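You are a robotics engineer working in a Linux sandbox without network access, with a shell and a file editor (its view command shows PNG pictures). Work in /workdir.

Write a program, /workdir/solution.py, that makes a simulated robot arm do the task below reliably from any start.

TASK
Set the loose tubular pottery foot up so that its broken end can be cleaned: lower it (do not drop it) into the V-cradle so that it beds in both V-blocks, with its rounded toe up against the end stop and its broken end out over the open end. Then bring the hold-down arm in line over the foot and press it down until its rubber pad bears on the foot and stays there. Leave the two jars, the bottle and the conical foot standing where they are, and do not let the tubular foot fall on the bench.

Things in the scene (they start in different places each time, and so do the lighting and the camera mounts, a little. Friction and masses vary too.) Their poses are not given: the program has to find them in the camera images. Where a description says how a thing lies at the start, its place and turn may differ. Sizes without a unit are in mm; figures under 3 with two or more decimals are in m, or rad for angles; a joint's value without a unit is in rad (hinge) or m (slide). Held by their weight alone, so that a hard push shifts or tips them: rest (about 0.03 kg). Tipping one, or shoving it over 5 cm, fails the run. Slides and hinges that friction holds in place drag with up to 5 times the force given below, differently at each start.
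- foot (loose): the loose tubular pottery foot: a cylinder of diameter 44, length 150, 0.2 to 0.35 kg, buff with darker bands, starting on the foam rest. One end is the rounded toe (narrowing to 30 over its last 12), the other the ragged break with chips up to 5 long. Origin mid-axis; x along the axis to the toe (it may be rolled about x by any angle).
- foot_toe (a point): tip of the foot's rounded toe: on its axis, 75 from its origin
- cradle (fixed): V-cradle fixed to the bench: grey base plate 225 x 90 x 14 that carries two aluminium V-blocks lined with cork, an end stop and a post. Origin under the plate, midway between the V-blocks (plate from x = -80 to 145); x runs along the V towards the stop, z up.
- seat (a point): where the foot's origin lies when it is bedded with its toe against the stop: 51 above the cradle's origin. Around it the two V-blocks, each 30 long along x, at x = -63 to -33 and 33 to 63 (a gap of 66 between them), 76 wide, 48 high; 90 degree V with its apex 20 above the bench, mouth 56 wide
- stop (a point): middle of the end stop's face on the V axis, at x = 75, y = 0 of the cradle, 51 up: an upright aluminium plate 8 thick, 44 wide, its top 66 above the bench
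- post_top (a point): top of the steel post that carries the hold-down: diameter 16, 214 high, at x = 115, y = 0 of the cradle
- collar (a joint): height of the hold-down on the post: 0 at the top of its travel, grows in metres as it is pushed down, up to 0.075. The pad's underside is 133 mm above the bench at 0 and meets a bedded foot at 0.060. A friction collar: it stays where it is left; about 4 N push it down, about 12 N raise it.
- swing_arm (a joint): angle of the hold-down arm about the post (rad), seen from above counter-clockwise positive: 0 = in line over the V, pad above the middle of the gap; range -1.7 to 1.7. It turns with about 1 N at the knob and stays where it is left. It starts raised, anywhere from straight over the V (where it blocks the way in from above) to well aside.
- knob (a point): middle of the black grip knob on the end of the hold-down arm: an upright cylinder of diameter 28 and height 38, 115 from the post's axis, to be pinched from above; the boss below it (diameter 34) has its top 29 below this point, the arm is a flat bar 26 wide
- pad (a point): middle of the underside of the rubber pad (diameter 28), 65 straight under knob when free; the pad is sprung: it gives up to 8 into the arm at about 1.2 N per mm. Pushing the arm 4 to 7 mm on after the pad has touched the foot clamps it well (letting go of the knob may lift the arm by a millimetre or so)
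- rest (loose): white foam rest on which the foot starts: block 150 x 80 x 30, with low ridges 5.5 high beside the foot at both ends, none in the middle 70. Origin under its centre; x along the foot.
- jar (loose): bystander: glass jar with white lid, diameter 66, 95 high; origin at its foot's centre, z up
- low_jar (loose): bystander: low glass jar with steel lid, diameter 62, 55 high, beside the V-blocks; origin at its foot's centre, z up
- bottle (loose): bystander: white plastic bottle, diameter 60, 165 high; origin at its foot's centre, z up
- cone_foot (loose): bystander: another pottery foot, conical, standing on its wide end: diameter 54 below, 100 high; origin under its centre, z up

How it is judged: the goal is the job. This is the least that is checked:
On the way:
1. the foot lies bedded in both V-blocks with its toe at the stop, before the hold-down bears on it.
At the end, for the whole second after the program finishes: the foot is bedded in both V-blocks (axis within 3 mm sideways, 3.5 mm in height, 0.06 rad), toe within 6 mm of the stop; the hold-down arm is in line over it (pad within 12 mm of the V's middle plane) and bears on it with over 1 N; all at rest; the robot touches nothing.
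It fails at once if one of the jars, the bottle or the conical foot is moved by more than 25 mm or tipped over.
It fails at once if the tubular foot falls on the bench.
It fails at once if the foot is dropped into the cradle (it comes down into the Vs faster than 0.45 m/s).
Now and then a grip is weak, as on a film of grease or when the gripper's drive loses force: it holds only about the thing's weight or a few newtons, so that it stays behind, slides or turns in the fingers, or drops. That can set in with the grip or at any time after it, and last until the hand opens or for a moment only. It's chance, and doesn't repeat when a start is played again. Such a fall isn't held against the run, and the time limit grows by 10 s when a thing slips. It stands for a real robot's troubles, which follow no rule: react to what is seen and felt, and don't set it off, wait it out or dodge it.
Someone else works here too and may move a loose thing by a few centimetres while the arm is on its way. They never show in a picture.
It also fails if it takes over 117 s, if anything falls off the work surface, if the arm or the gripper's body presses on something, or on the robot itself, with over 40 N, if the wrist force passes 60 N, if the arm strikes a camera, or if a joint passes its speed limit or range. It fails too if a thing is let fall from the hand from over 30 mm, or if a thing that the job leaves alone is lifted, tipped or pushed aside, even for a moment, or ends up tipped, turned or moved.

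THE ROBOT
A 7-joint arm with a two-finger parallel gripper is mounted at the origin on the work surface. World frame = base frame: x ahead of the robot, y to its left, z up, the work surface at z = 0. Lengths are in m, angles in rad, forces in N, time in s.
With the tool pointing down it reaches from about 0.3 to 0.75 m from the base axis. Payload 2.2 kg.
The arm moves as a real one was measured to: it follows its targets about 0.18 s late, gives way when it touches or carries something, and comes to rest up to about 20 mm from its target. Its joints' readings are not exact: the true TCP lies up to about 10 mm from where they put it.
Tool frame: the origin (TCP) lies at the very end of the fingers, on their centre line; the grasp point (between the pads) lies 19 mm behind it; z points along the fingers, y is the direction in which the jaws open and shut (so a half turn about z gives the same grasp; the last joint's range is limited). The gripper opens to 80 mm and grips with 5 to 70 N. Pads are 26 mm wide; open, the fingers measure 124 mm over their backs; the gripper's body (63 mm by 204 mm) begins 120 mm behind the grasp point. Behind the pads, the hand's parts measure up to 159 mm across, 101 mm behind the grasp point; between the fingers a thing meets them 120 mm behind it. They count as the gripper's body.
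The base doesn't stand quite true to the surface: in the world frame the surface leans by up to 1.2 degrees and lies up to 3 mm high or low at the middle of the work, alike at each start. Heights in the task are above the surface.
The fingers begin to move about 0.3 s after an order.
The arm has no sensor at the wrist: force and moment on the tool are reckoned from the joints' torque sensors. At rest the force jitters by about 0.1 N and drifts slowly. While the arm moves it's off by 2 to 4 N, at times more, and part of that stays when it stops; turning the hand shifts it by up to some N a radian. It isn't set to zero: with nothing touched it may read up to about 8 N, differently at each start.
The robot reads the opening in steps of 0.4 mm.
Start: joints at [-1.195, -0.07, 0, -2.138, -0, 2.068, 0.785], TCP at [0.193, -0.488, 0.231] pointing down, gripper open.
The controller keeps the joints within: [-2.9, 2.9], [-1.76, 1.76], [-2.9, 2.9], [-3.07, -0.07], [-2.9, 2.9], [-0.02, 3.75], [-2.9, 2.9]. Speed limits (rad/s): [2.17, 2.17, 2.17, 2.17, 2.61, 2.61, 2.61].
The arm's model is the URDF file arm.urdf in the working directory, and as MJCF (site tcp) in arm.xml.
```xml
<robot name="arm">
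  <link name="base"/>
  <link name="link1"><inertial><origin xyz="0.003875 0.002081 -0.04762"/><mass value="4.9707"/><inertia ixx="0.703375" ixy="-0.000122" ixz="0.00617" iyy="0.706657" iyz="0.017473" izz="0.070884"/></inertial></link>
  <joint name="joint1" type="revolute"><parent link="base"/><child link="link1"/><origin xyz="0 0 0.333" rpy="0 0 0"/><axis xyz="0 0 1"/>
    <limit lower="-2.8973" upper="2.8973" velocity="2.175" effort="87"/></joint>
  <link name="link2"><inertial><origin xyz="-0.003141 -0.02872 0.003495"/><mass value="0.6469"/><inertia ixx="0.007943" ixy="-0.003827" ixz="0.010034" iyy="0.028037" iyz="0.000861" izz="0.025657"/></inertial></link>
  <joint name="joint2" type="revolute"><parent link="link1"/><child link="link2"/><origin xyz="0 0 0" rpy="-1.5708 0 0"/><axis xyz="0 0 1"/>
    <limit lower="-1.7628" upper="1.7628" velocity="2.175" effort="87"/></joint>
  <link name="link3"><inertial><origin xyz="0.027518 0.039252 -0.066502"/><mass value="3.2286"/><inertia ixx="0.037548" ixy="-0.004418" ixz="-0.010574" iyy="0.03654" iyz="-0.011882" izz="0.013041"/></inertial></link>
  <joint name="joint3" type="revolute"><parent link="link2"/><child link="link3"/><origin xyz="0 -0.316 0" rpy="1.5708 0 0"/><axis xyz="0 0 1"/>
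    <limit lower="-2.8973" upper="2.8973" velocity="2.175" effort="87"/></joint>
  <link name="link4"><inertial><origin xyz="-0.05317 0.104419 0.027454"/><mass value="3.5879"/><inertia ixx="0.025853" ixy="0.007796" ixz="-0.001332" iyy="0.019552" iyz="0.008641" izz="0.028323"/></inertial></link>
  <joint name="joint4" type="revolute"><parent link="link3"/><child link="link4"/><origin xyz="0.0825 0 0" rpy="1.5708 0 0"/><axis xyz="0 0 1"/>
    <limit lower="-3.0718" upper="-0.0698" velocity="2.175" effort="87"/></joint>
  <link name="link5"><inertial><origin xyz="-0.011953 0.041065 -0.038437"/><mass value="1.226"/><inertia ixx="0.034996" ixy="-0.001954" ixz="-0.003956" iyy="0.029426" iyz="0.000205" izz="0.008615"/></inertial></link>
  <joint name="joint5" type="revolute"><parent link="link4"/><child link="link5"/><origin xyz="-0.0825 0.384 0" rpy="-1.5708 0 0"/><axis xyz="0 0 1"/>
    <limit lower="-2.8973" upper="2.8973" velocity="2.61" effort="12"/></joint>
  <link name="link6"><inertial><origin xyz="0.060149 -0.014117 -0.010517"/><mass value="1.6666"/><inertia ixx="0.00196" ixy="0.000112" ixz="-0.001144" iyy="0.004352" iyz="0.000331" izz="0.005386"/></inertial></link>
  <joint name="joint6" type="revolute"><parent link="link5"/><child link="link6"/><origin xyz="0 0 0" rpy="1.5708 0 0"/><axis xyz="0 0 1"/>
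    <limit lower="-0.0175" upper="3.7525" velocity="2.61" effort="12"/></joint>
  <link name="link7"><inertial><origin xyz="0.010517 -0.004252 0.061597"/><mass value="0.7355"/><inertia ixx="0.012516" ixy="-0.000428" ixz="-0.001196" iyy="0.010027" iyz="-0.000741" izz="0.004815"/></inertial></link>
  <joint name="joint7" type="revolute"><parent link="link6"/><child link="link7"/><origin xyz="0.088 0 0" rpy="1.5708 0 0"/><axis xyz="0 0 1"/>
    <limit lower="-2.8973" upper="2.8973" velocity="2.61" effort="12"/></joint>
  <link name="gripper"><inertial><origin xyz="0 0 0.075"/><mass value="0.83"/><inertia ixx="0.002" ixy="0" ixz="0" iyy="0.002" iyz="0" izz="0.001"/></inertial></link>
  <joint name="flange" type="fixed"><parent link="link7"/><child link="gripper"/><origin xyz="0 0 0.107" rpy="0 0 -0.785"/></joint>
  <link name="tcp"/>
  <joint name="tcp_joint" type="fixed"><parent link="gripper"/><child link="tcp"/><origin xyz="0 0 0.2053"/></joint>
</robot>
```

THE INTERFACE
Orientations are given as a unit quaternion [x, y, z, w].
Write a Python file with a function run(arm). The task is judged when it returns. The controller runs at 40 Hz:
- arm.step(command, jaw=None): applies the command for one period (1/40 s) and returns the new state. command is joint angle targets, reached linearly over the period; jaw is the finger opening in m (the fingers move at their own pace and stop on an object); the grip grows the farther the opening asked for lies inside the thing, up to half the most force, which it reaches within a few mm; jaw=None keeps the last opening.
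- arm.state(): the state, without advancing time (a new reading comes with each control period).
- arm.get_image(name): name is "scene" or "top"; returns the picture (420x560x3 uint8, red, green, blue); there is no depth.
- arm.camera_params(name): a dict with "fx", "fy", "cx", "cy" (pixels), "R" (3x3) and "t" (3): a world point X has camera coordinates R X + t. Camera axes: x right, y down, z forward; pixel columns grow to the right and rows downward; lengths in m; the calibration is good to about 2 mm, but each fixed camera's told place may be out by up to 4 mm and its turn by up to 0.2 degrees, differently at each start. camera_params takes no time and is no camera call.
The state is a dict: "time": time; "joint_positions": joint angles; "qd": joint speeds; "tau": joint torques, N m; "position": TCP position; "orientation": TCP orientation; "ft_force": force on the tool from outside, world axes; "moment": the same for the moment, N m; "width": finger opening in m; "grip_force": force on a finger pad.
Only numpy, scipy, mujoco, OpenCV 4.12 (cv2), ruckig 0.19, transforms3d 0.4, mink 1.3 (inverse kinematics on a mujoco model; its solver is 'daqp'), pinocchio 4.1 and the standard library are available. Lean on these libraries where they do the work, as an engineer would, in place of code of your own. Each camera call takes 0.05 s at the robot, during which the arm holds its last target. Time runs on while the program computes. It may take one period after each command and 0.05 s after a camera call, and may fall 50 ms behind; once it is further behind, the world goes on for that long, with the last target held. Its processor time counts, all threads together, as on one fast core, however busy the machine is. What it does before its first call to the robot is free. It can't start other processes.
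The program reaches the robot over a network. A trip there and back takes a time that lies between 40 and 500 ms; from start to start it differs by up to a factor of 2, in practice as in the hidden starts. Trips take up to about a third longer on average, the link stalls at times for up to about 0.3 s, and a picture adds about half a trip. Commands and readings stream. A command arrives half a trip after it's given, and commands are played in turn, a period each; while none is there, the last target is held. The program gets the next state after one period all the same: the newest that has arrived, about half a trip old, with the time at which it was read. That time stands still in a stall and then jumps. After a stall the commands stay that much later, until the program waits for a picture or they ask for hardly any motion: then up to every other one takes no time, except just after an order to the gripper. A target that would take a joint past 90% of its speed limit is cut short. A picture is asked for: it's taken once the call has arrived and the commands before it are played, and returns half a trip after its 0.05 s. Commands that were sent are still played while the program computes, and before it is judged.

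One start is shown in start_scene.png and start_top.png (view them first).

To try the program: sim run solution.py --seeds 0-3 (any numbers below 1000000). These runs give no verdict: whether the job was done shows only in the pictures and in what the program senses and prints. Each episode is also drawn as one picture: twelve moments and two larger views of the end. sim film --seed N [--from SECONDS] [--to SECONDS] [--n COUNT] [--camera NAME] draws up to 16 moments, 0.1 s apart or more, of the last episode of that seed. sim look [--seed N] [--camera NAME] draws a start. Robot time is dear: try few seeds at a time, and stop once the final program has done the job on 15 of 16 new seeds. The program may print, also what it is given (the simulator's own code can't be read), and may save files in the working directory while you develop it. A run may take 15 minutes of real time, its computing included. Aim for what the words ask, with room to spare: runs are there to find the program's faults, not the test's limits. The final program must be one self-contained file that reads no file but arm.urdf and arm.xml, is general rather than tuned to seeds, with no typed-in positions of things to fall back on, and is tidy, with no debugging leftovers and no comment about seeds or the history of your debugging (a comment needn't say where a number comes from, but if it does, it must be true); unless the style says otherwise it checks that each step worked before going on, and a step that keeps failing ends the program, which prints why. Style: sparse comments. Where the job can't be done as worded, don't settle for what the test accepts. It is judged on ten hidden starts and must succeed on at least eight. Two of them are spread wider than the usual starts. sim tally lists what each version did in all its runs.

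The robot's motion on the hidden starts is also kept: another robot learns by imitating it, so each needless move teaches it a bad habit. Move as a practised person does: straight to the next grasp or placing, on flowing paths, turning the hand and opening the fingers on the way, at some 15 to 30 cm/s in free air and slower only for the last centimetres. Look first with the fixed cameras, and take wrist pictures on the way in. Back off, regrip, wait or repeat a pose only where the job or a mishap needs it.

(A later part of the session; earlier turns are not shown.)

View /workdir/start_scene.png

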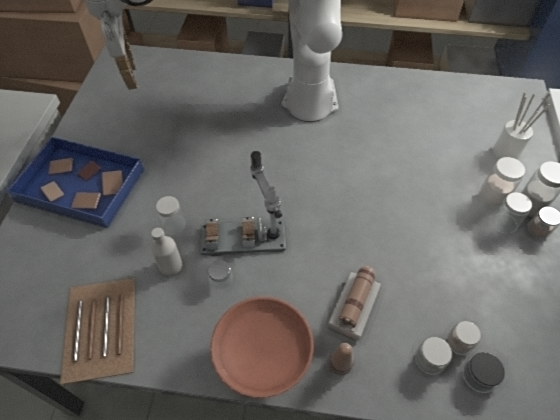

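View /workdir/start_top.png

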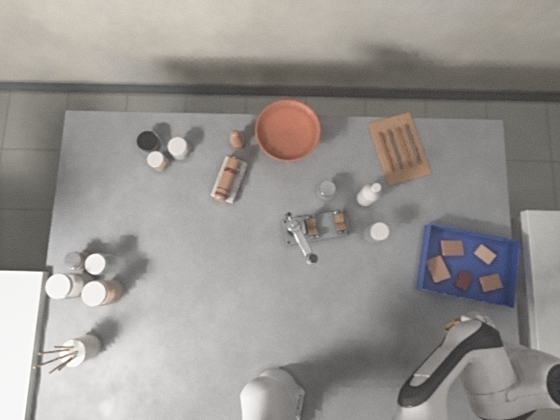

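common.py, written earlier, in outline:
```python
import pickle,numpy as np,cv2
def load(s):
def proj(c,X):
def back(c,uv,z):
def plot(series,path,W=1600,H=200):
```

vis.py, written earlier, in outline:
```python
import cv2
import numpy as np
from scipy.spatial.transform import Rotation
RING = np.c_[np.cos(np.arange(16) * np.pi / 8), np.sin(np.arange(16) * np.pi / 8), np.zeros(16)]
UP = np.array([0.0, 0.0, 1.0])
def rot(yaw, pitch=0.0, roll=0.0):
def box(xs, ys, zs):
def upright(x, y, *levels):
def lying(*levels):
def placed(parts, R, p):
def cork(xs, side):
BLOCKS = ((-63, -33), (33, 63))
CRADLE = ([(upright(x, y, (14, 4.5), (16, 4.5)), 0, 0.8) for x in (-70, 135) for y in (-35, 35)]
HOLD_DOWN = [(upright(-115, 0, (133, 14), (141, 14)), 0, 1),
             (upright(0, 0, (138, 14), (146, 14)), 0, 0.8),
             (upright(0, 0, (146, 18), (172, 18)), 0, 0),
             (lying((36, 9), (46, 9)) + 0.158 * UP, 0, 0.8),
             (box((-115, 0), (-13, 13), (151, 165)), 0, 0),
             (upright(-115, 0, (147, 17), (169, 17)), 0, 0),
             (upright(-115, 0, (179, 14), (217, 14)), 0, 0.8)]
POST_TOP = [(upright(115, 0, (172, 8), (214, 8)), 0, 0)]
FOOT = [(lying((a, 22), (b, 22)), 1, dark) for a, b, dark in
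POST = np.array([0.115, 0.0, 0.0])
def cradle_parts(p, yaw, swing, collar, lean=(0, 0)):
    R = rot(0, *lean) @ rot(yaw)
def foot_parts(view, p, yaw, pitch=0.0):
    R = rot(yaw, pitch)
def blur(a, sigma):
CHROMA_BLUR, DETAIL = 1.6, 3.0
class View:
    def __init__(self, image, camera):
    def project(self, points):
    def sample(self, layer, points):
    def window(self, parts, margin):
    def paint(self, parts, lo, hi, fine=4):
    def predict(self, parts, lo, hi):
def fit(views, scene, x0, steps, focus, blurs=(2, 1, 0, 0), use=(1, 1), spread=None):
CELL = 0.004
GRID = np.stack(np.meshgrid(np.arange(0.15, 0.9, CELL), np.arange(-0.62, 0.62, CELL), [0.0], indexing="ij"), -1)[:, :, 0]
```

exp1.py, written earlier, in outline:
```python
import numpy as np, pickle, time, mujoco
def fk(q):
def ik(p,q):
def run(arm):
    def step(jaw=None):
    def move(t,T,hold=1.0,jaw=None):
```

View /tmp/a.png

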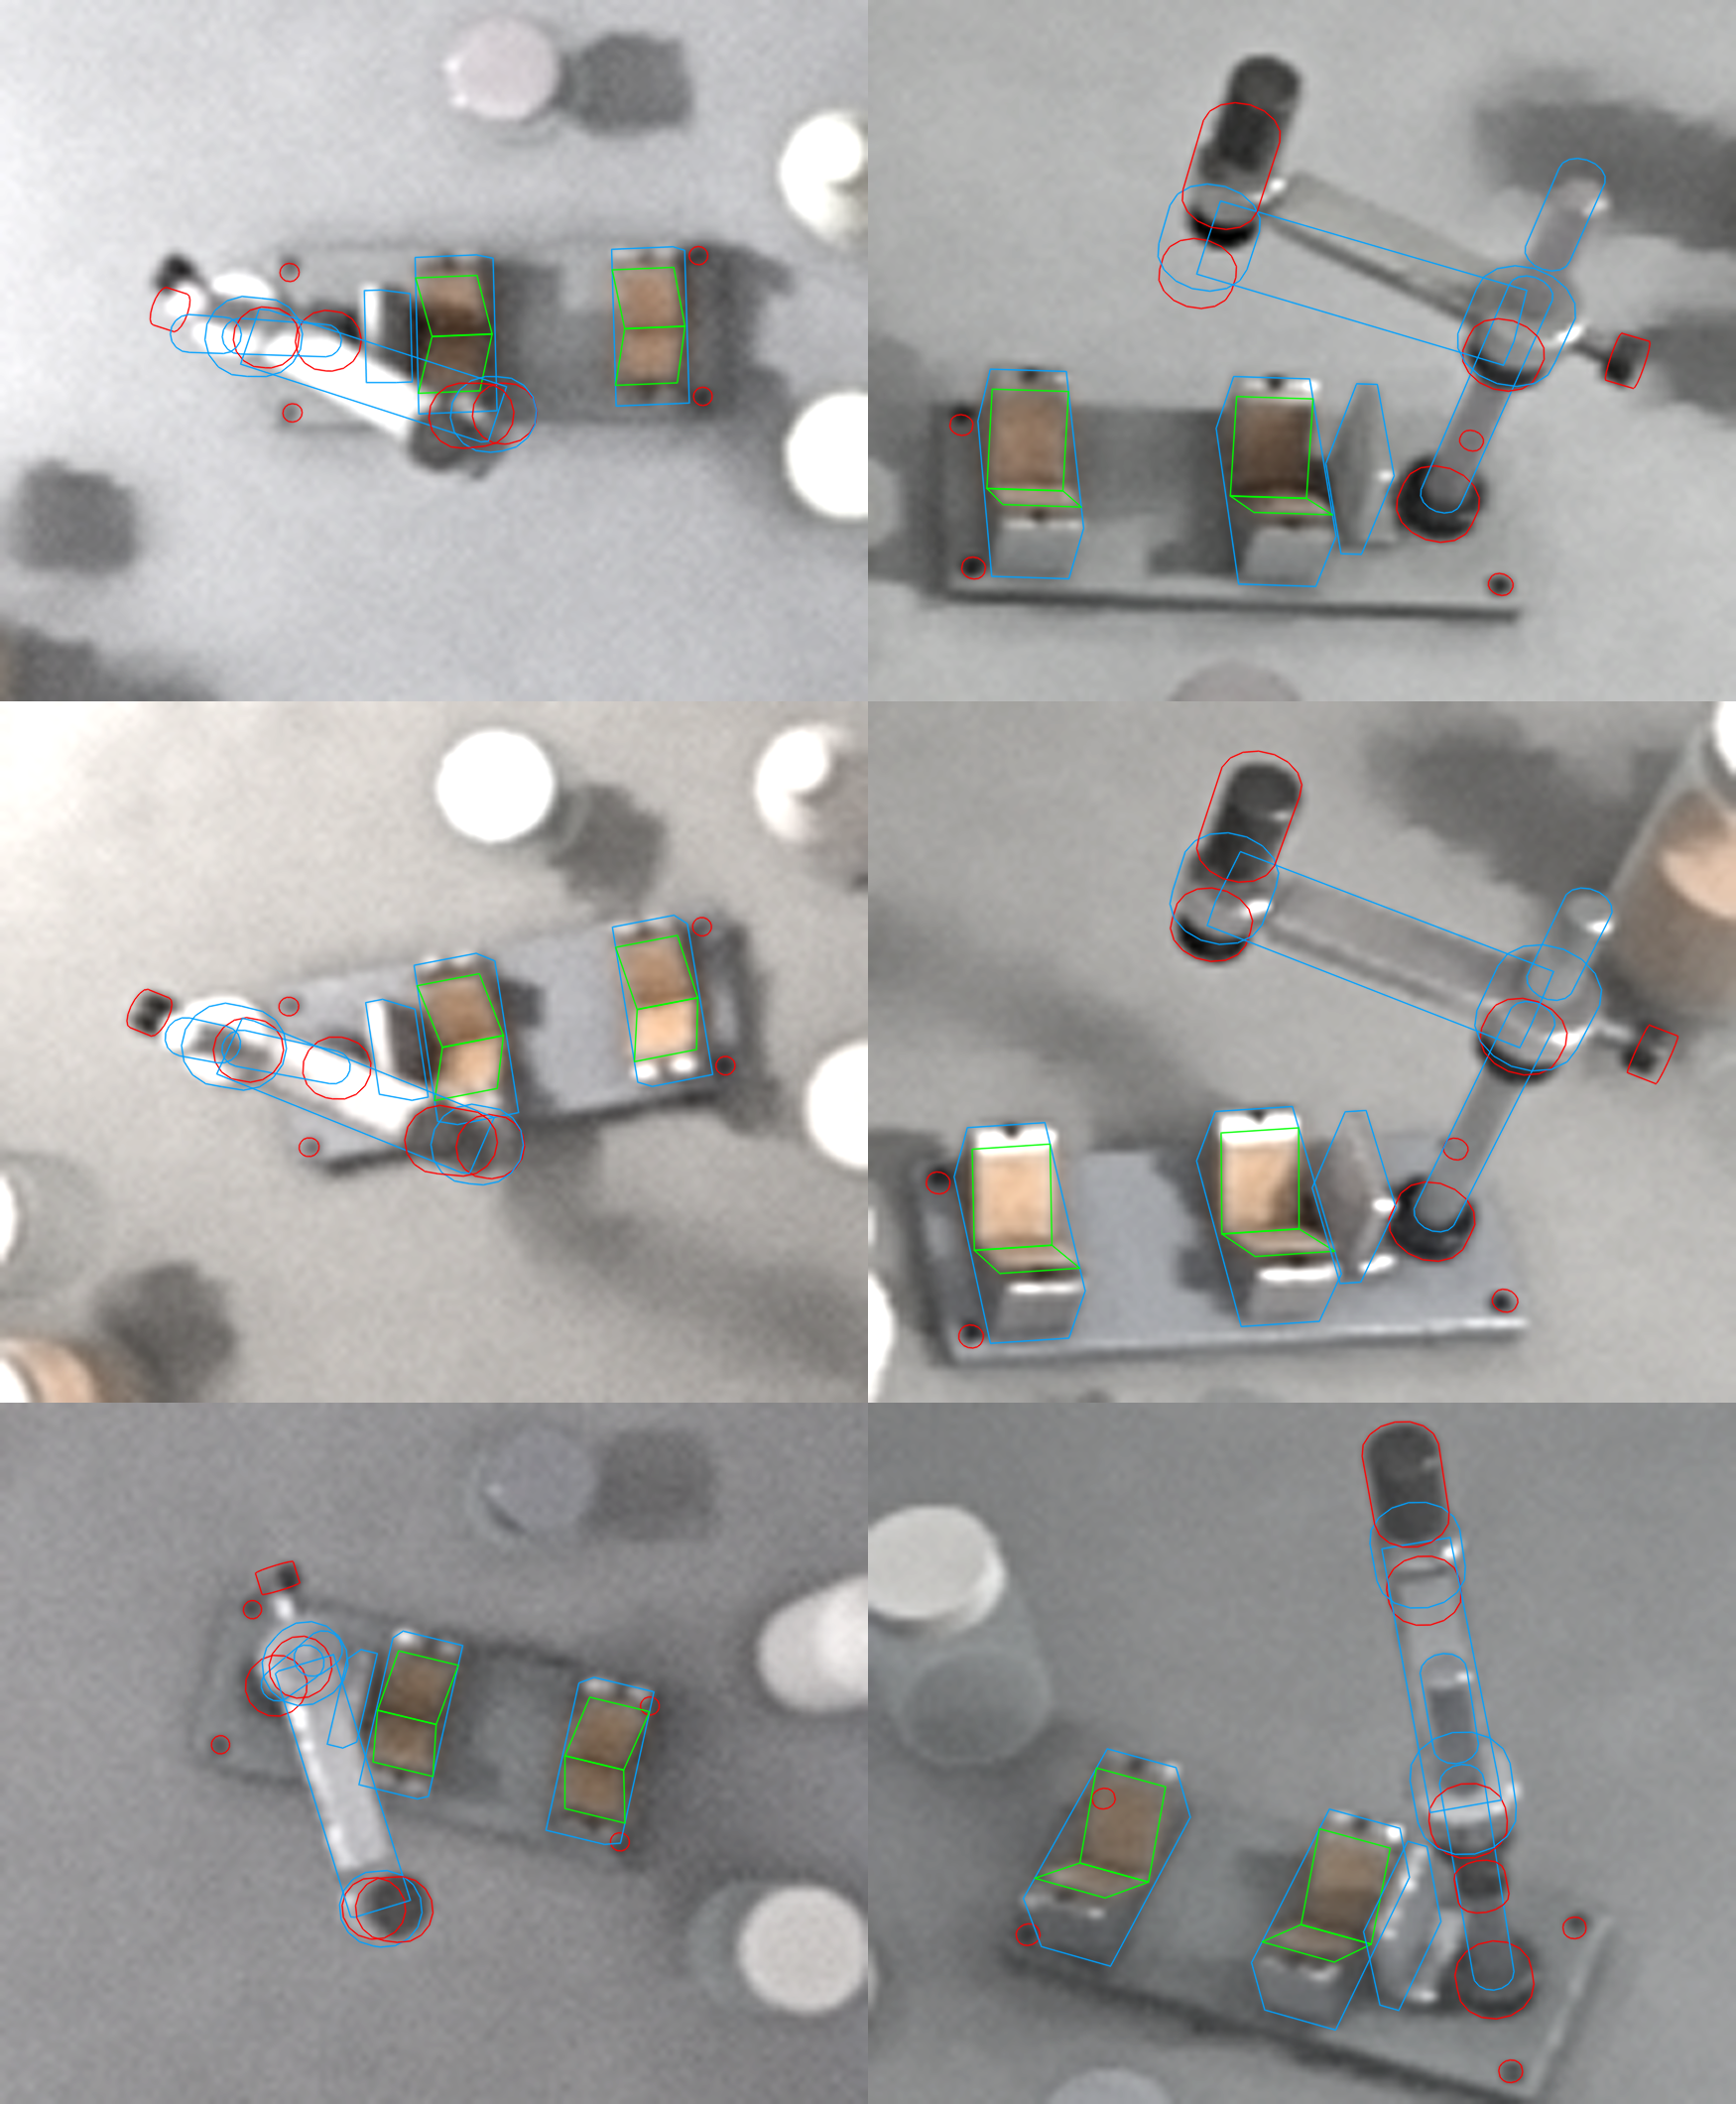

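```bash
cd /workdir; cat > t2.py <<'E'
from common import *
from vis import *
import vis
G=dict(sr=4.5,sx0=-70,sx1=135,sy=35,br=15,bh=26,cy=28,cx=15,padz=141,ringr=14,ringz0=136,ringz1=146,colr=18,colz1=172,t0=36,t1=46,tr=9,tz=158,bz0=151,bz1=165,boz0=147,k0=179,k1=217,kr=14,kt=12,padr=14,dscrew=.8,dbase=.9,dring=.8,dthumb=.8,dpad=1.,dblock=.5,bsr=3,bsy=33,
 a0=-75,a1=-38,a2=-24,a3=35,a4=38,a5=51,a6=58,fr=22,tip=75)
names=list(G)
def build(g):
    g=type('g',(),dict(zip(names,g)))
    B=((-48-g.cx,-48+g.cx),(48-g.cx,48+g.cx))
    base=([(upright(x,y,(14,g.sr),(16,g.sr)),0,g.dscrew) for x in(g.sx0,g.sx1) for y in(-g.sy,g.sy)]+[(upright(115,0,(14,g.br),(g.bh,g.br)),0,g.dbase)]
      +[(box(xs,(-38,38),(14,48)),0,0) for xs in BLOCKS]+[(np.vstack([box(xs,[0],[20]),box(xs,[g.cy*s],[20+g.cy])]),1,0) for xs in B for s in(-1,1)]
      +[(upright(x,y,(48,g.bsr)),0,g.dblock) for x in(-48,48) for y in(-g.bsy,g.bsy)]
      +[(box((75,83),(-22,22),(14,66)),0,0),(upright(115,0,(g.bh,8),(130,8)),0,0)])
    arm=[(upright(-115,0,(133,g.padr),(g.padz,g.padr)),0,g.dpad),(upright(0,0,(g.ringz0,g.ringr),(g.ringz1,g.ringr)),0,g.dring),(upright(0,0,(g.ringz1,g.colr),(g.colz1,g.colr)),0,0),
      (lying((g.t0,g.tr),(g.t1,g.tr))+g.tz/1e3*UP,0,g.dthumb),(box((-115,0),(-13,13),(g.bz0,g.bz1)),0,0),(upright(-115,0,(g.boz0,17),(169,17)),0,0),(upright(-115,0,(g.k0,g.kr),(213,g.kr),(g.k1,g.kt)),0,.8)]
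    foot=[(lying((a,g.fr),(b,g.fr)),1,d) for a,b,d in((g.a0,g.a1,0),(g.a1,g.a2,.6),(g.a2,g.a3,0),(g.a3,g.a4,.6),(g.a4,g.a5,0),(g.a5,g.a6,.6))]+[(lying((g.a6,g.fr),(63,g.fr),(70,20),(g.tip,15)),1,0)]
    vis.CRADLE,vis.HOLD_DOWN,vis.FOOT=base,arm,foot
def find(V):
    C=candidates(V,.036,lambda x,y:(abs(x-.048)<.015)&(y<.028),lambda x,y:(x<.08)&(y<.045),6)
    p,yaw,_=[c for c in C if abs(c[0][1])<.42 and c[0][0]<.7][0]
    sh=lambda v,x:x[:3]+v.top*np.array([0,x[4],0])
    sb=lambda v,x:placed(vis.CRADLE,rot(x[3]),sh(v,x))
    x,q=fit(V,sb,[*p[:2],0,yaw,0],[.001,.001,.001,.015,.001],sb,(3,2,1,0),spread=np.array([1,1,.01,1,.01]))
    sw,co=np.meshgrid(np.linspace(-1.7,1.7,86),np.arange(0,.05,.005))
    sc=0
    for r,z,w in((-.115,.202,1),(.041,.158,.5)):
        kn=(POST+np.stack([r*np.cos(sw),r*np.sin(sw),z-co],-1))@rot(x[3]).T+x[:3]
        sc=sc+w*sum(v.sample(blur(v.dark,2)-blur(v.dark,6),kn) for v in V)
    i=sc.argmax()
    return np.r_[x[:4],sw.flat[i],co.flat[i],x[4],0,0]
sce=lambda v,x:cradle_parts(x[:3]+v.top*np.array([0,x[6],0]),*x[3:6],x[7:9])
ST=[.001,.001,.001,.015,.01,.001,.001,.005,.005]
g=np.array(list(G.values()),float);g0=g.copy();build(g);VV=[];X=[];Y=[]
res=pickle.load(open('/tmp/res.pkl','rb'))
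for s in range(16):
    cam,im=load(s);V=[View(im[c],cam[c]) for c in('top','scene')];V[0].top=1;V[1].top=0;V[0].s=V[1].s=s;VV.append(V);X.append(find(V));Y.append(res[s][1])
sf=lambda v,y:foot_parts(v,y[:3]+v.top*np.array([0,X[v.s][6],0]),y[3])
for it in range(4):
    build(g)
    for s,V in enumerate(VV):
        X[s],q=fit(V,sce,X[s],ST,sce,(2,1,1,0,0) if it==0 else (0,0),use=(.6,1));Y[s],qf=fit(V,sf,Y[s],[.001,.001,.001,.015],sf,(1,0,0))
        if it in(0,3):print(s,np.round(X[s],4),np.round(q,2),np.round(Y[s],4),np.round(qf,2))
    if it==3:break
    for part,(idx,f) in enumerate((([i for i in range(names.index('a0'))],lambda v:sce(v,X[v.s])),([i for i in range(names.index('a0'),len(names))],lambda v:sf(v,Y[v.s])))):
        def sg(v,h):
            gg=g.copy();gg[idx]=h;build(gg);return f(v)
        st=np.array([.1 if names[i][0]=='d' else .8 for i in idx])
        g[idx],_=fit(sum(VV,[]),sg,g[idx],st,sg,(0,0),spread=st*.6)
    print(dict(zip(names,np.round(g,1))))
pickle.dump((X,Y,g),open('/tmp/res2.pkl','wb'))
build(g);rows=[]
for s in (3,9,15):
    cam,im=load(s);rows.append(np.hstack([overlay(im[c],v,sce(v,X[s]),k=6,size=(124,100)) for c,v in zip(('top','scene'),VV[s])]))
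cv2.imwrite('/tmp/a.png',np.vstack(rows))
E
OMP_NUM_THREADS=1 python t2.py
```

View /tmp/a.png

```text
0 [ 0.5668 -0.0983  0.018   1.2769  0.177   0.0159 -0.0001 -0.0138 -0.0017] [0.98 0.52 0.97 0.49] [0.6309 0.2207 0.0652 2.2134] [0.99 0.63 0.99 0.47]
1 [ 0.4396  0.1909 -0.012   1.8383 -0.2235  0.0199  0.0048 -0.0076 -0.0043] [0.89 0.4  0.93 0.48] [ 0.6108 -0.1359  0.0494  1.6554] [0.99 0.44 0.99 0.56]
2 [ 0.5413 -0.0931  0.0076  1.3285 -0.9487  0.0036 -0.0034 -0.0171 -0.0028] [0.98 0.56 0.96 0.51] [0.575  0.2371 0.0592 0.3203] [0.98 0.53 0.98 0.52]
3 [ 0.4776  0.2601 -0.0039  1.6219 -0.1238  0.0378 -0.002  -0.03   -0.0134] [0.85 0.14 0.98 0.35] [ 0.4828 -0.1338  0.0541  0.6198] [0.99 0.65 0.97 0.65]
4 [ 0.5771 -0.1365  0.0035  1.3152 -0.2009  0.0033 -0.0016 -0.0163 -0.0026] [0.98 0.52 0.96 0.5 ] [0.5791 0.133  0.0551 0.6526] [0.99 0.62 0.99 0.54]
5 [ 0.6147  0.1339  0.0002  1.4389  0.2246 -0.0005  0.0009 -0.0146 -0.0073] [0.98 0.41 0.97 0.49] [ 0.5688 -0.2479  0.0563  5.9701] [0.99 0.57 0.99 0.71]
6 [ 0.632  -0.2056  0.0014  1.4955 -0.0475  0.0093 -0.0013 -0.0223 -0.0053] [0.97 0.48 0.97 0.43] [0.5365 0.1397 0.0474 1.2115] [0.99 0.52 0.99 0.46]
7 [ 0.5536  0.288  -0.0033  1.4022 -0.2578  0.0107 -0.003  -0.0217 -0.0089] [0.98 0.37 0.97 0.49] [ 0.497  -0.1017  0.058   2.5078] [0.99 0.64 0.99 0.57]
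8 [ 0.6081 -0.1969 -0.0011  1.7402 -0.0054  0.0078 -0.001  -0.0121 -0.0115] [0.98 0.47 0.96 0.53] [0.5479 0.0773 0.0467 0.8494] [0.99 0.57 0.99 0.56]
9 [ 0.4868  0.3181  0.0064  1.7356 -0.5624  0.0035 -0.0023 -0.0152 -0.0046] [0.98 0.46 0.93 0.53] [ 0.6606 -0.2428  0.0661  2.6316] [0.98 0.63 0.99 0.58]
10 [ 0.4959 -0.2566 -0.0011  1.3566 -1.0404  0.015  -0.0035 -0.022  -0.0147] [0.99 0.48 0.98 0.46] [0.5846 0.1349 0.0492 2.394 ] [0.99 0.6  0.99 0.57]
11 [ 0.5049 -0.1901  0.0006  1.2871 -0.3324  0.0006  0.0013 -0.0176 -0.0027] [0.96 0.53 0.96 0.57] [0.5818 0.1416 0.0497 0.4389] [0.99 0.6  0.99 0.69]
12 [ 0.4431  0.2788 -0.0083  1.3753  0.4217  0.0034  0.0028 -0.0172 -0.01  ] [0.97 0.43 0.98 0.57] [ 0.4866 -0.2398  0.0503  0.2042] [0.99 0.67 0.96 0.62]
13 [ 0.6023  0.1641  0.0035  1.4229 -0.8918  0.0022  0.0009 -0.0265 -0.0067] [0.99 0.5  0.98 0.6 ] [ 0.5998 -0.1636  0.0619  5.7491] [0.99 0.58 0.99 0.68]
14 [ 0.4866  0.2679 -0.0053  1.7843  0.7306 -0.0013 -0.0006 -0.0159 -0.01  ] [0.92 0.36 0.89 0.52] [ 0.6363 -0.0836  0.0545  2.3827] [0.99 0.55 0.99 0.55]
15 [ 0.5128 -0.2306  0.0013  1.2934 -0.8035  0.0171 -0.0003 -0.0209 -0.0044] [0.98 0.48 0.96 0.56] [0.5212 0.1372 0.0493 0.7243] [0.99 0.51 0.99 0.59]
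{'sr': 4.0, 'sx0': -69.5, 'sx1': 134.9, 'sy': 35.5, 'br': 15.9, 'bh': 26.6, 'cy': 26.2, 'cx': 15.3, 'padz': 141.0, 'ringr': 15.3, 'ringz0': 135.0, 'ringz1': 146.7, 'colr': 17.6, 'colz1': 172.0, 't0': 34.7, 't1': 44.2, 'tr': 8.7, 'tz': 158.4, 'bz0': 151.7, 'bz1': 165.0, 'boz0': 148.7, 'k0': 177.9, 'k1': 215.9, 'kr': 12.7, 'kt': 10.8, 'padr': 13.3, 'dscrew': 0.8, 'dbase': 0.8, 'dring': 0.9, 'dthumb': 0.8, 'dpad': 1.1, 'dblock': 0.6, 'bsr': 3.3, 'bsy': 32.1, 'a0': -76.2, 'a1': -38.2, 'a2': -23.5, 'a3': 35.2, 'a4': 38.6, 'a5': 51.3, 'a6': 60.0, 'fr': 21.7, 'tip': 73.9}
{'sr': 3.8, 'sx0': -69.3, 'sx1': 135.0, 'sy': 35.7, 'br': 16.2, 'bh': 26.8, 'cy': 25.8, 'cx': 15.2, 'padz': 141.0, 'ringr': 15.4, 'ringz0': 134.2, 'ringz1': 147.1, 'colr': 17.6, 'colz1': 172.0, 't0': 33.9, 't1': 42.9, 'tr': 8.7, 'tz': 158.6, 'bz0': 152.5, 'bz1': 165.1, 'boz0': 149.9, 'k0': 177.3, 'k1': 215.5, 'kr': 12.2, 'kt': 10.4, 'padr': 13.1, 'dscrew': 0.7, 'dbase': 0.8, 'dring': 0.9, 'dthumb': 0.8, 'dpad': 1.2, 'dblock': 0.6, 'bsr': 3.3, 'bsy': 32.0, 'a0': -76.7, 'a1': -38.4, 'a2': -23.4, 'a3': 35.2, 'a4': 38.8, 'a5': 51.3, 'a6': 60.5, 'fr': 21.6, 'tip': 73.6}
{'sr': 3.8, 'sx0': -69.2, 'sx1': 135.0, 'sy': 35.7, 'br': 16.3, 'bh': 26.8, 'cy': 25.7, 'cx': 15.2, 'padz': 141.0, 'ringr': 15.2, 'ringz0': 133.7, 'ringz1': 147.5, 'colr': 17.7, 'colz1': 172.0, 't0': 33.4, 't1': 42.1, 'tr': 8.7, 'tz': 158.6, 'bz0': 153.3, 'bz1': 165.1, 'boz0': 150.6, 'k0': 176.9, 'k1': 215.3, 'kr': 12.0, 'kt': 10.2, 'padr': 13.1, 'dscrew': 0.7, 'dbase': 0.8, 'dring': 0.9, 'dthumb': 0.8, 'dpad': 1.2, 'dblock': 0.6, 'bsr': 3.2, 'bsy': 32.0, 'a0': -76.8, 'a1': -38.3, 'a2': -23.4, 'a3': 35.2, 'a4': 38.9, 'a5': 51.3, 'a6': 60.6, 'fr': 21.6, 'tip': 73.5}
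0 [ 0.5669 -0.0987  0.0189  1.2774  0.1825  0.016  -0.0002 -0.0146 -0.0111] [0.98 0.6  0.97 0.65] [0.6306 0.2213 0.0657 2.2127] [0.99 0.67 0.99 0.63]
1 [ 0.4409  0.1903 -0.0095  1.8397 -0.217   0.0215  0.006  -0.0151 -0.0086] [0.91 0.42 0.94 0.57] [ 0.6108 -0.136   0.0493  1.6559] [0.99 0.56 0.99 0.65]
2 [ 0.5414 -0.0931  0.0094  1.325  -0.9363  0.0028 -0.0039 -0.0148 -0.0085] [0.98 0.62 0.96 0.63] [0.575  0.2372 0.0595 0.3205] [0.98 0.54 0.98 0.63]
3 [ 0.4774  0.2599 -0.003   1.6236 -0.1192  0.0379 -0.0021 -0.0204 -0.0194] [0.85 0.14 0.99 0.33] [ 0.4828 -0.1339  0.0546  0.6195] [0.99 0.69 0.97 0.71]
4 [ 0.5771 -0.1365  0.0054  1.3134 -0.1977  0.0043 -0.0019 -0.0142 -0.009 ] [0.97 0.61 0.96 0.62] [0.5793 0.1332 0.0555 0.6534] [0.99 0.63 0.99 0.67]
5 [ 0.6146  0.1336  0.0012  1.4409  0.2256 -0.0018  0.0007 -0.0087 -0.0137] [0.98 0.47 0.98 0.61] [ 0.5688 -0.2476  0.0569  5.9735] [0.99 0.55 0.99 0.77]
6 [ 0.6316 -0.2057  0.0024  1.4941 -0.0496  0.0091 -0.0011 -0.0198 -0.0119] [0.98 0.53 0.98 0.62] [0.5367 0.14   0.0476 1.2104] [0.99 0.55 0.99 0.54]
7 [ 0.5543  0.2875 -0.0004  1.4046 -0.2562  0.0114 -0.0033 -0.0196 -0.0187] [0.98 0.48 0.97 0.64] [ 0.4968 -0.1015  0.0578  2.5095] [0.99 0.72 0.99 0.6 ]
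8 [ 0.6082 -0.1967  0.0005  1.7402 -0.0056  0.0092 -0.001  -0.0136 -0.0153] [0.99 0.53 0.98 0.68] [0.548  0.0774 0.0471 0.8473] [0.99 0.62 0.99 0.63]
9 [ 0.4868  0.3177  0.0073  1.738  -0.5514  0.0021 -0.0023 -0.011  -0.0117] [0.98 0.5  0.95 0.67] [ 0.6608 -0.2429  0.0663  2.6312] [0.98 0.66 0.99 0.61]
10 [ 0.4956 -0.2562  0.0005  1.3564 -1.0384  0.0132 -0.0038 -0.0119 -0.017 ] [0.99 0.54 0.98 0.55] [0.5848 0.1351 0.0497 2.3946] [0.99 0.63 0.99 0.59]
11 [ 0.505  -0.1901  0.0027  1.2867 -0.3276  0.0015  0.001  -0.0123 -0.0113] [0.97 0.59 0.97 0.71] [0.5817 0.1415 0.0502 0.4381] [0.99 0.64 0.99 0.74]
12 [ 0.4432  0.2782 -0.0074  1.3757  0.4263  0.0042  0.0032 -0.0184 -0.0145] [0.98 0.49 0.99 0.67] [ 0.4865 -0.2398  0.0511  0.2053] [0.99 0.71 0.96 0.68]
13 [ 0.6024  0.1637  0.005   1.4242 -0.891   0.0024  0.0012 -0.0184 -0.012 ] [0.99 0.51 0.98 0.75] [ 0.5997 -0.1634  0.0627  5.7503] [0.99 0.6  0.99 0.7 ]
14 [ 0.4869  0.267  -0.0039  1.7882  0.7293 -0.0015  0.0005 -0.0135 -0.0151] [0.93 0.41 0.91 0.6 ] [ 0.636  -0.0841  0.0535  2.3834] [0.99 0.62 0.99 0.58]
15 [ 0.5127 -0.2307  0.0029  1.2936 -0.8044  0.0182 -0.0002 -0.0124 -0.0095] [0.98 0.51 0.96 0.68] [0.521  0.1371 0.0492 0.7208] [0.99 0.56 0.99 0.63]
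```

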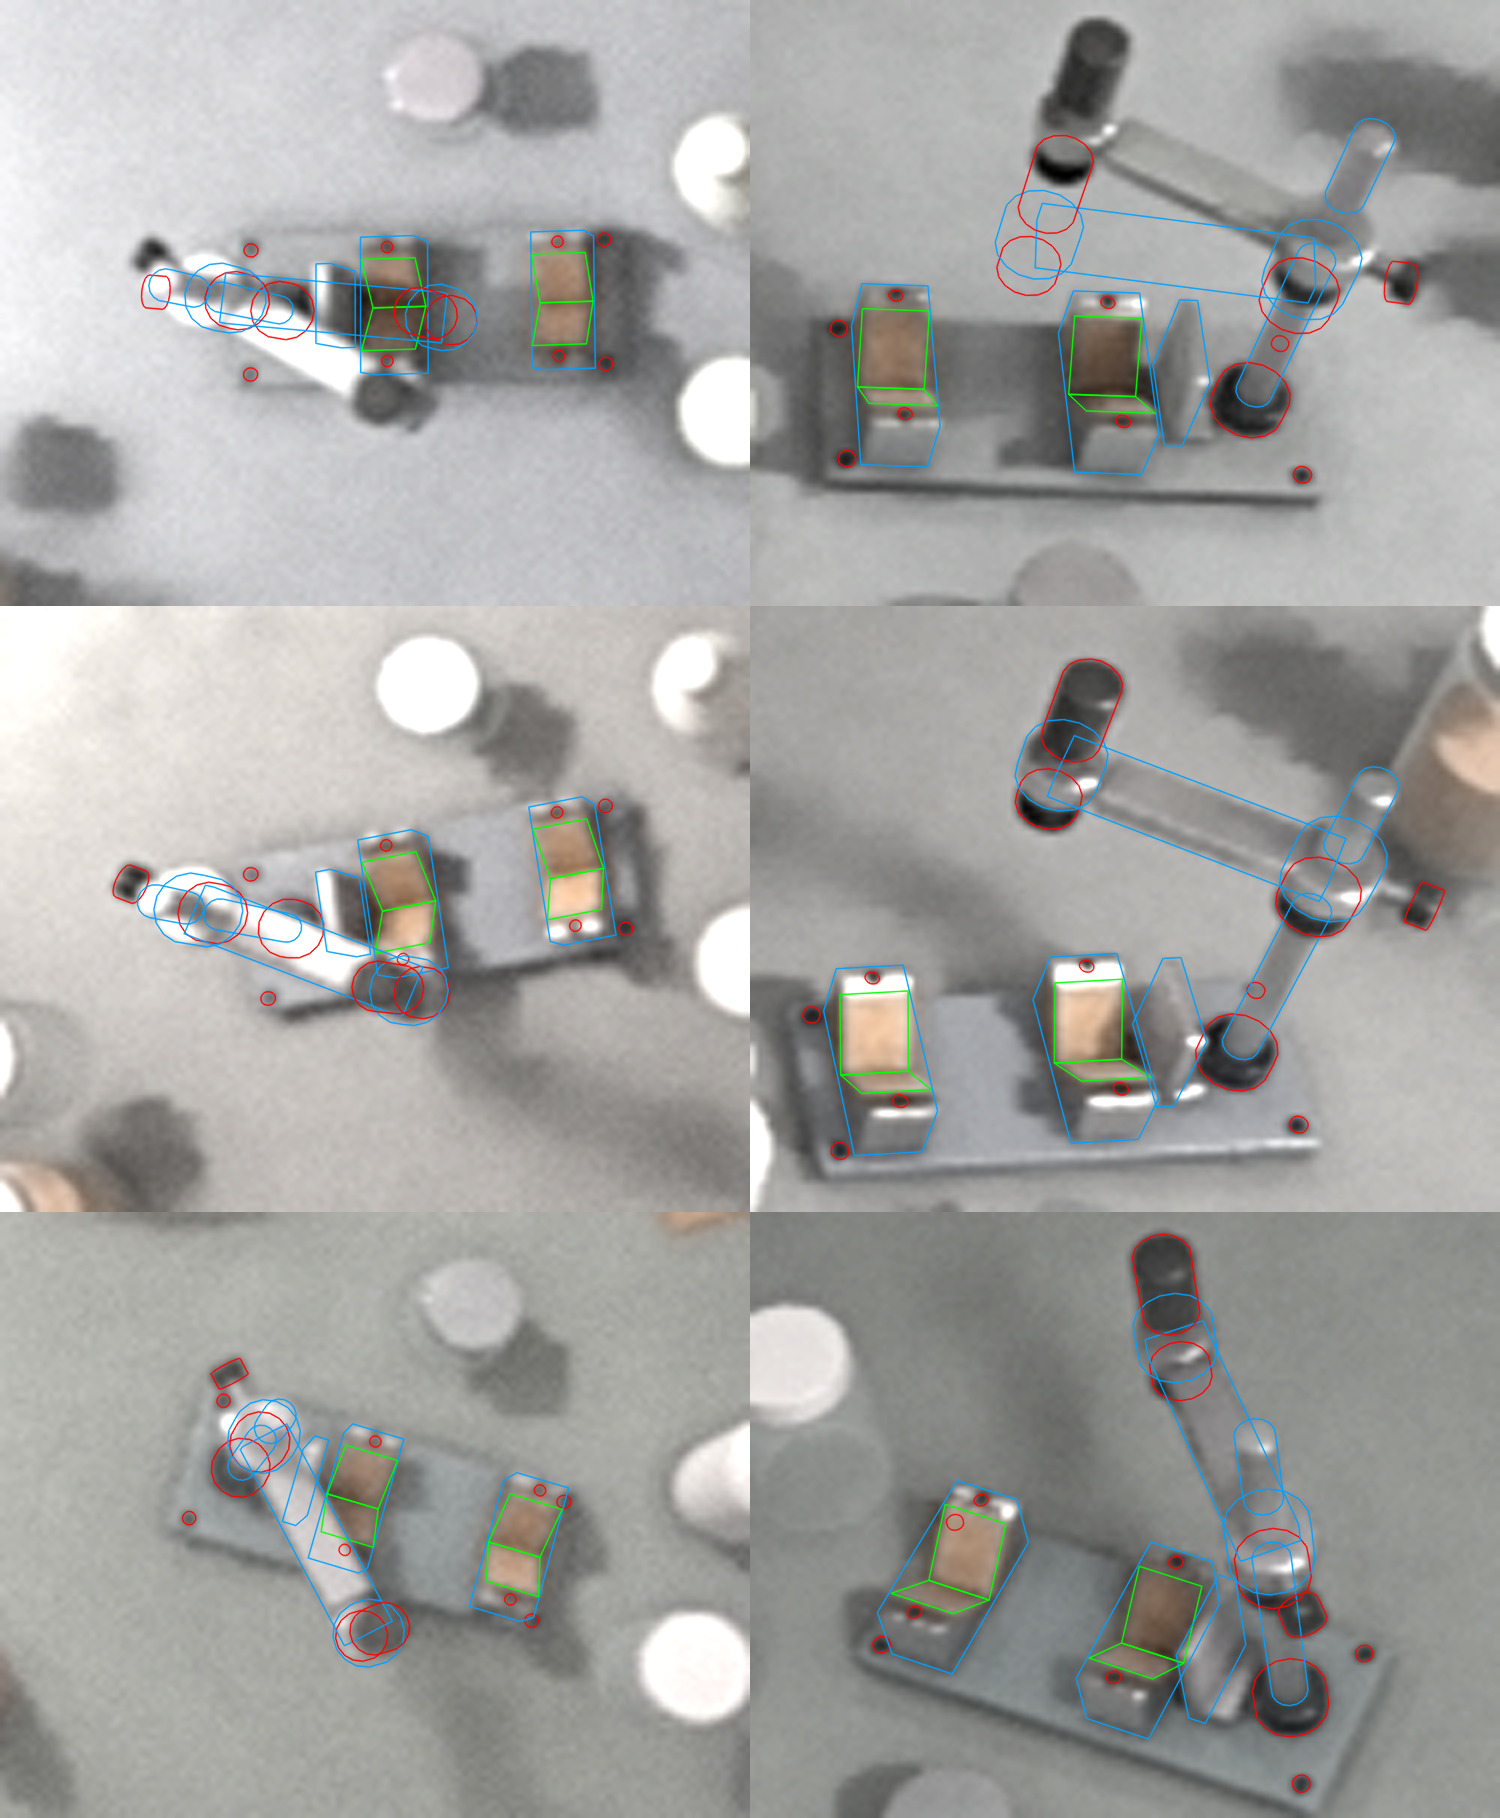

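```bash
cd /workdir; cat > t3.py <<'E'
from common import *
from vis import *
import glob,mujoco
from exp1 import fk,m,d as D
d=pickle.load(open(sorted(glob.glob('logs/e1*'))[-1],'rb'));cam=d['cam']
X,Y,_=pickle.load(open('/tmp/res2.pkl','rb'))
G=dict(t0=3,t1=17,t2=33,t3=38,x0=13,x1=13,x3=13,z1=-35,z2=-80,z3=-120,in0=0,wpad=.7,by0=98,by1=102,bx0=22,bx1=31,bz=-139,capr=26)
names=list(G)
def hand(v,g,R,p,w):
    g=type('g',(),dict(zip(names,g)));w=w*500+g.in0;parts=[]
    e=R.T@(v.eye-p)
    for s in ((-1,1) if e[1]>0 else (1,-1)):
        P=np.vstack([box((-x,x),(s*w,s*(w+t)),[z]) for x,t,z in((g.x0,g.t0,0),(g.x1,g.t1,g.z1),(g.x3,g.t2,g.z2),(g.x3,g.t3,g.z3))])
        parts.append((P,1,0))
        if s*e[1]*1e3<w: parts.append((np.vstack([box((-g.x0,g.x0),[s*w],[0]),box((-g.x3,g.x3),[s*w],[g.z3])]),g.wpad,0))
    parts.append((np.vstack([box((-g.bx0,g.bx0),(-g.by0,g.by0),[g.bz]),box((-g.bx1,g.bx1),(-g.by1,g.by1),[-175,-200])]),0,0))
    parts.append((upright(0,0,(-205,44),(-330,44)),0,0))
    return placed(parts,R,p)
g=np.array(list(G.values()),float);V=[];W=[]
bg=View(d['pics'][0][0]['scene'],cam['scene'])
for im,s,n in d['pics'][1:]:
    v=View(im['scene'],cam['scene']);v.p,v.Rh,_=fk(s['joint_positions']);v.w=s['width'];v.im=im['scene'];v.o=np.zeros(2)
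    v.trust=1-cv2.dilate(np.float32(bg.warm>.25),np.ones((5,5)));V.append(v)
    t=View(im['top'],cam['top']);t.im=im['top'];t.p,t.Rh=v.p,v.Rh;W.append(t)
    v.R6=t.R6=D.xmat[6].reshape(3,3).copy();v.p6=t.p6=D.xpos[6].copy()
sc=lambda v,o,g:hand(v,g,v.Rh,v.p+o@v.R[:2],v.w)
for it in range(5):
    for v in V:
        v.o,q=fit([v],lambda v,o:sc(v,o,g),v.o,[.001,.001],lambda v,o:sc(v,o,g)[:-2],(4,3,2,1,0,0),use=(1,0))
        if it in(0,4):print(np.round(v.o*1e3,1),q)
    if it==4:break
    st=np.array([.1 if n[0]=='w' else 1. for n in names]);sp=st*2;sp[names.index('x0')]=.01;sp[names.index('in0')]=.01
    g,_=fit(V,lambda v,h:sc(v,v.o,h),g,st,lambda v,h:sc(v,v.o,h)[:-2],(0,0),use=(1,0),spread=sp)
    print(dict(zip(names,np.round(g,1))))
T=[overlay(v.im,v,sc(v,v.o,g),(80,90),7,v.project(v.p-v.Rh[:,2]*.06),1.5) for v in V]
cv2.imwrite('/tmp/a.png',np.vstack([np.hstack(T[:3]),np.hstack(T[3:])]))
cap=lambda v:[((RING*.026)[:,[0,2,1]]@v.R6.T+v.p6+v.R6@[.088,.08,0],0,1)]
cv2.imwrite('/tmp/b.png',np.vstack([np.hstack([overlay(v.im,v,cap(v),(70,70),4,None,1) for v in U]) for U in(V,W)]))
E
OMP_NUM_THREADS=1 python t3.py
```

View /tmp/a.png

View /tmp/b.png

```text
[ 8.6 -5.7] [0.955754]
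[  5.7 -10.7] [0.95034033]
[  7.1 -11.1] [0.9703542]
[ 12.8 -14.4] [0.90260744]
[  6.3 -10.6] [0.9681201]
[  4.1 -10.7] [0.9745922]
{'t0': 2.3, 't1': 18.5, 't2': 35.8, 't3': 39.9, 'x0': 13.0, 'x1': 13.2, 'x3': 12.4, 'z1': -34.6, 'z2': -78.3, 'z3': -118.9, 'in0': 0.0, 'wpad': 0.8, 'by0': 99.8, 'by1': 101.9, 'bx0': 19.6, 'bx1': 29.2, 'bz': -137.7, 'capr': 26.0}
{'t0': 2.2, 't1': 18.8, 't2': 37.0, 't3': 40.0, 'x0': 13.0, 'x1': 13.0, 'x3': 11.8, 'z1': -33.6, 'z2': -77.5, 'z3': -118.5, 'in0': 0.0, 'wpad': 0.8, 'by0': 100.0, 'by1': 101.9, 'bx0': 18.0, 'bx1': 28.6, 'bz': -136.5, 'capr': 26.0}
{'t0': 2.3, 't1': 19.5, 't2': 37.7, 't3': 40.3, 'x0': 13.0, 'x1': 12.9, 'x3': 11.1, 'z1': -34.4, 'z2': -77.3, 'z3': -116.0, 'in0': 0.0, 'wpad': 0.9, 'by0': 99.3, 'by1': 101.9, 'bx0': 16.8, 'bx1': 28.3, 'bz': -135.4, 'capr': 26.0}
{'t0': 2.4, 't1': 20.7, 't2': 38.0, 't3': 40.3, 'x0': 13.0, 'x1': 12.7, 'x3': 10.7, 'z1': -36.1, 'z2': -76.9, 'z3': -115.4, 'in0': 0.0, 'wpad': 0.9, 'by0': 98.1, 'by1': 102.0, 'bx0': 15.7, 'bx1': 28.1, 'bz': -134.1, 'capr': 26.0}
[ 7.2 -7.5] [0.97384757]
[ 7.7 -9.7] [0.98042184]
[ 8.6 -9.8] [0.9869657]
[ 11.2 -14.4] [0.93749034]
[  7.4 -12.3] [0.9699496]
[  5.7 -10.9] [0.98221236]
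```

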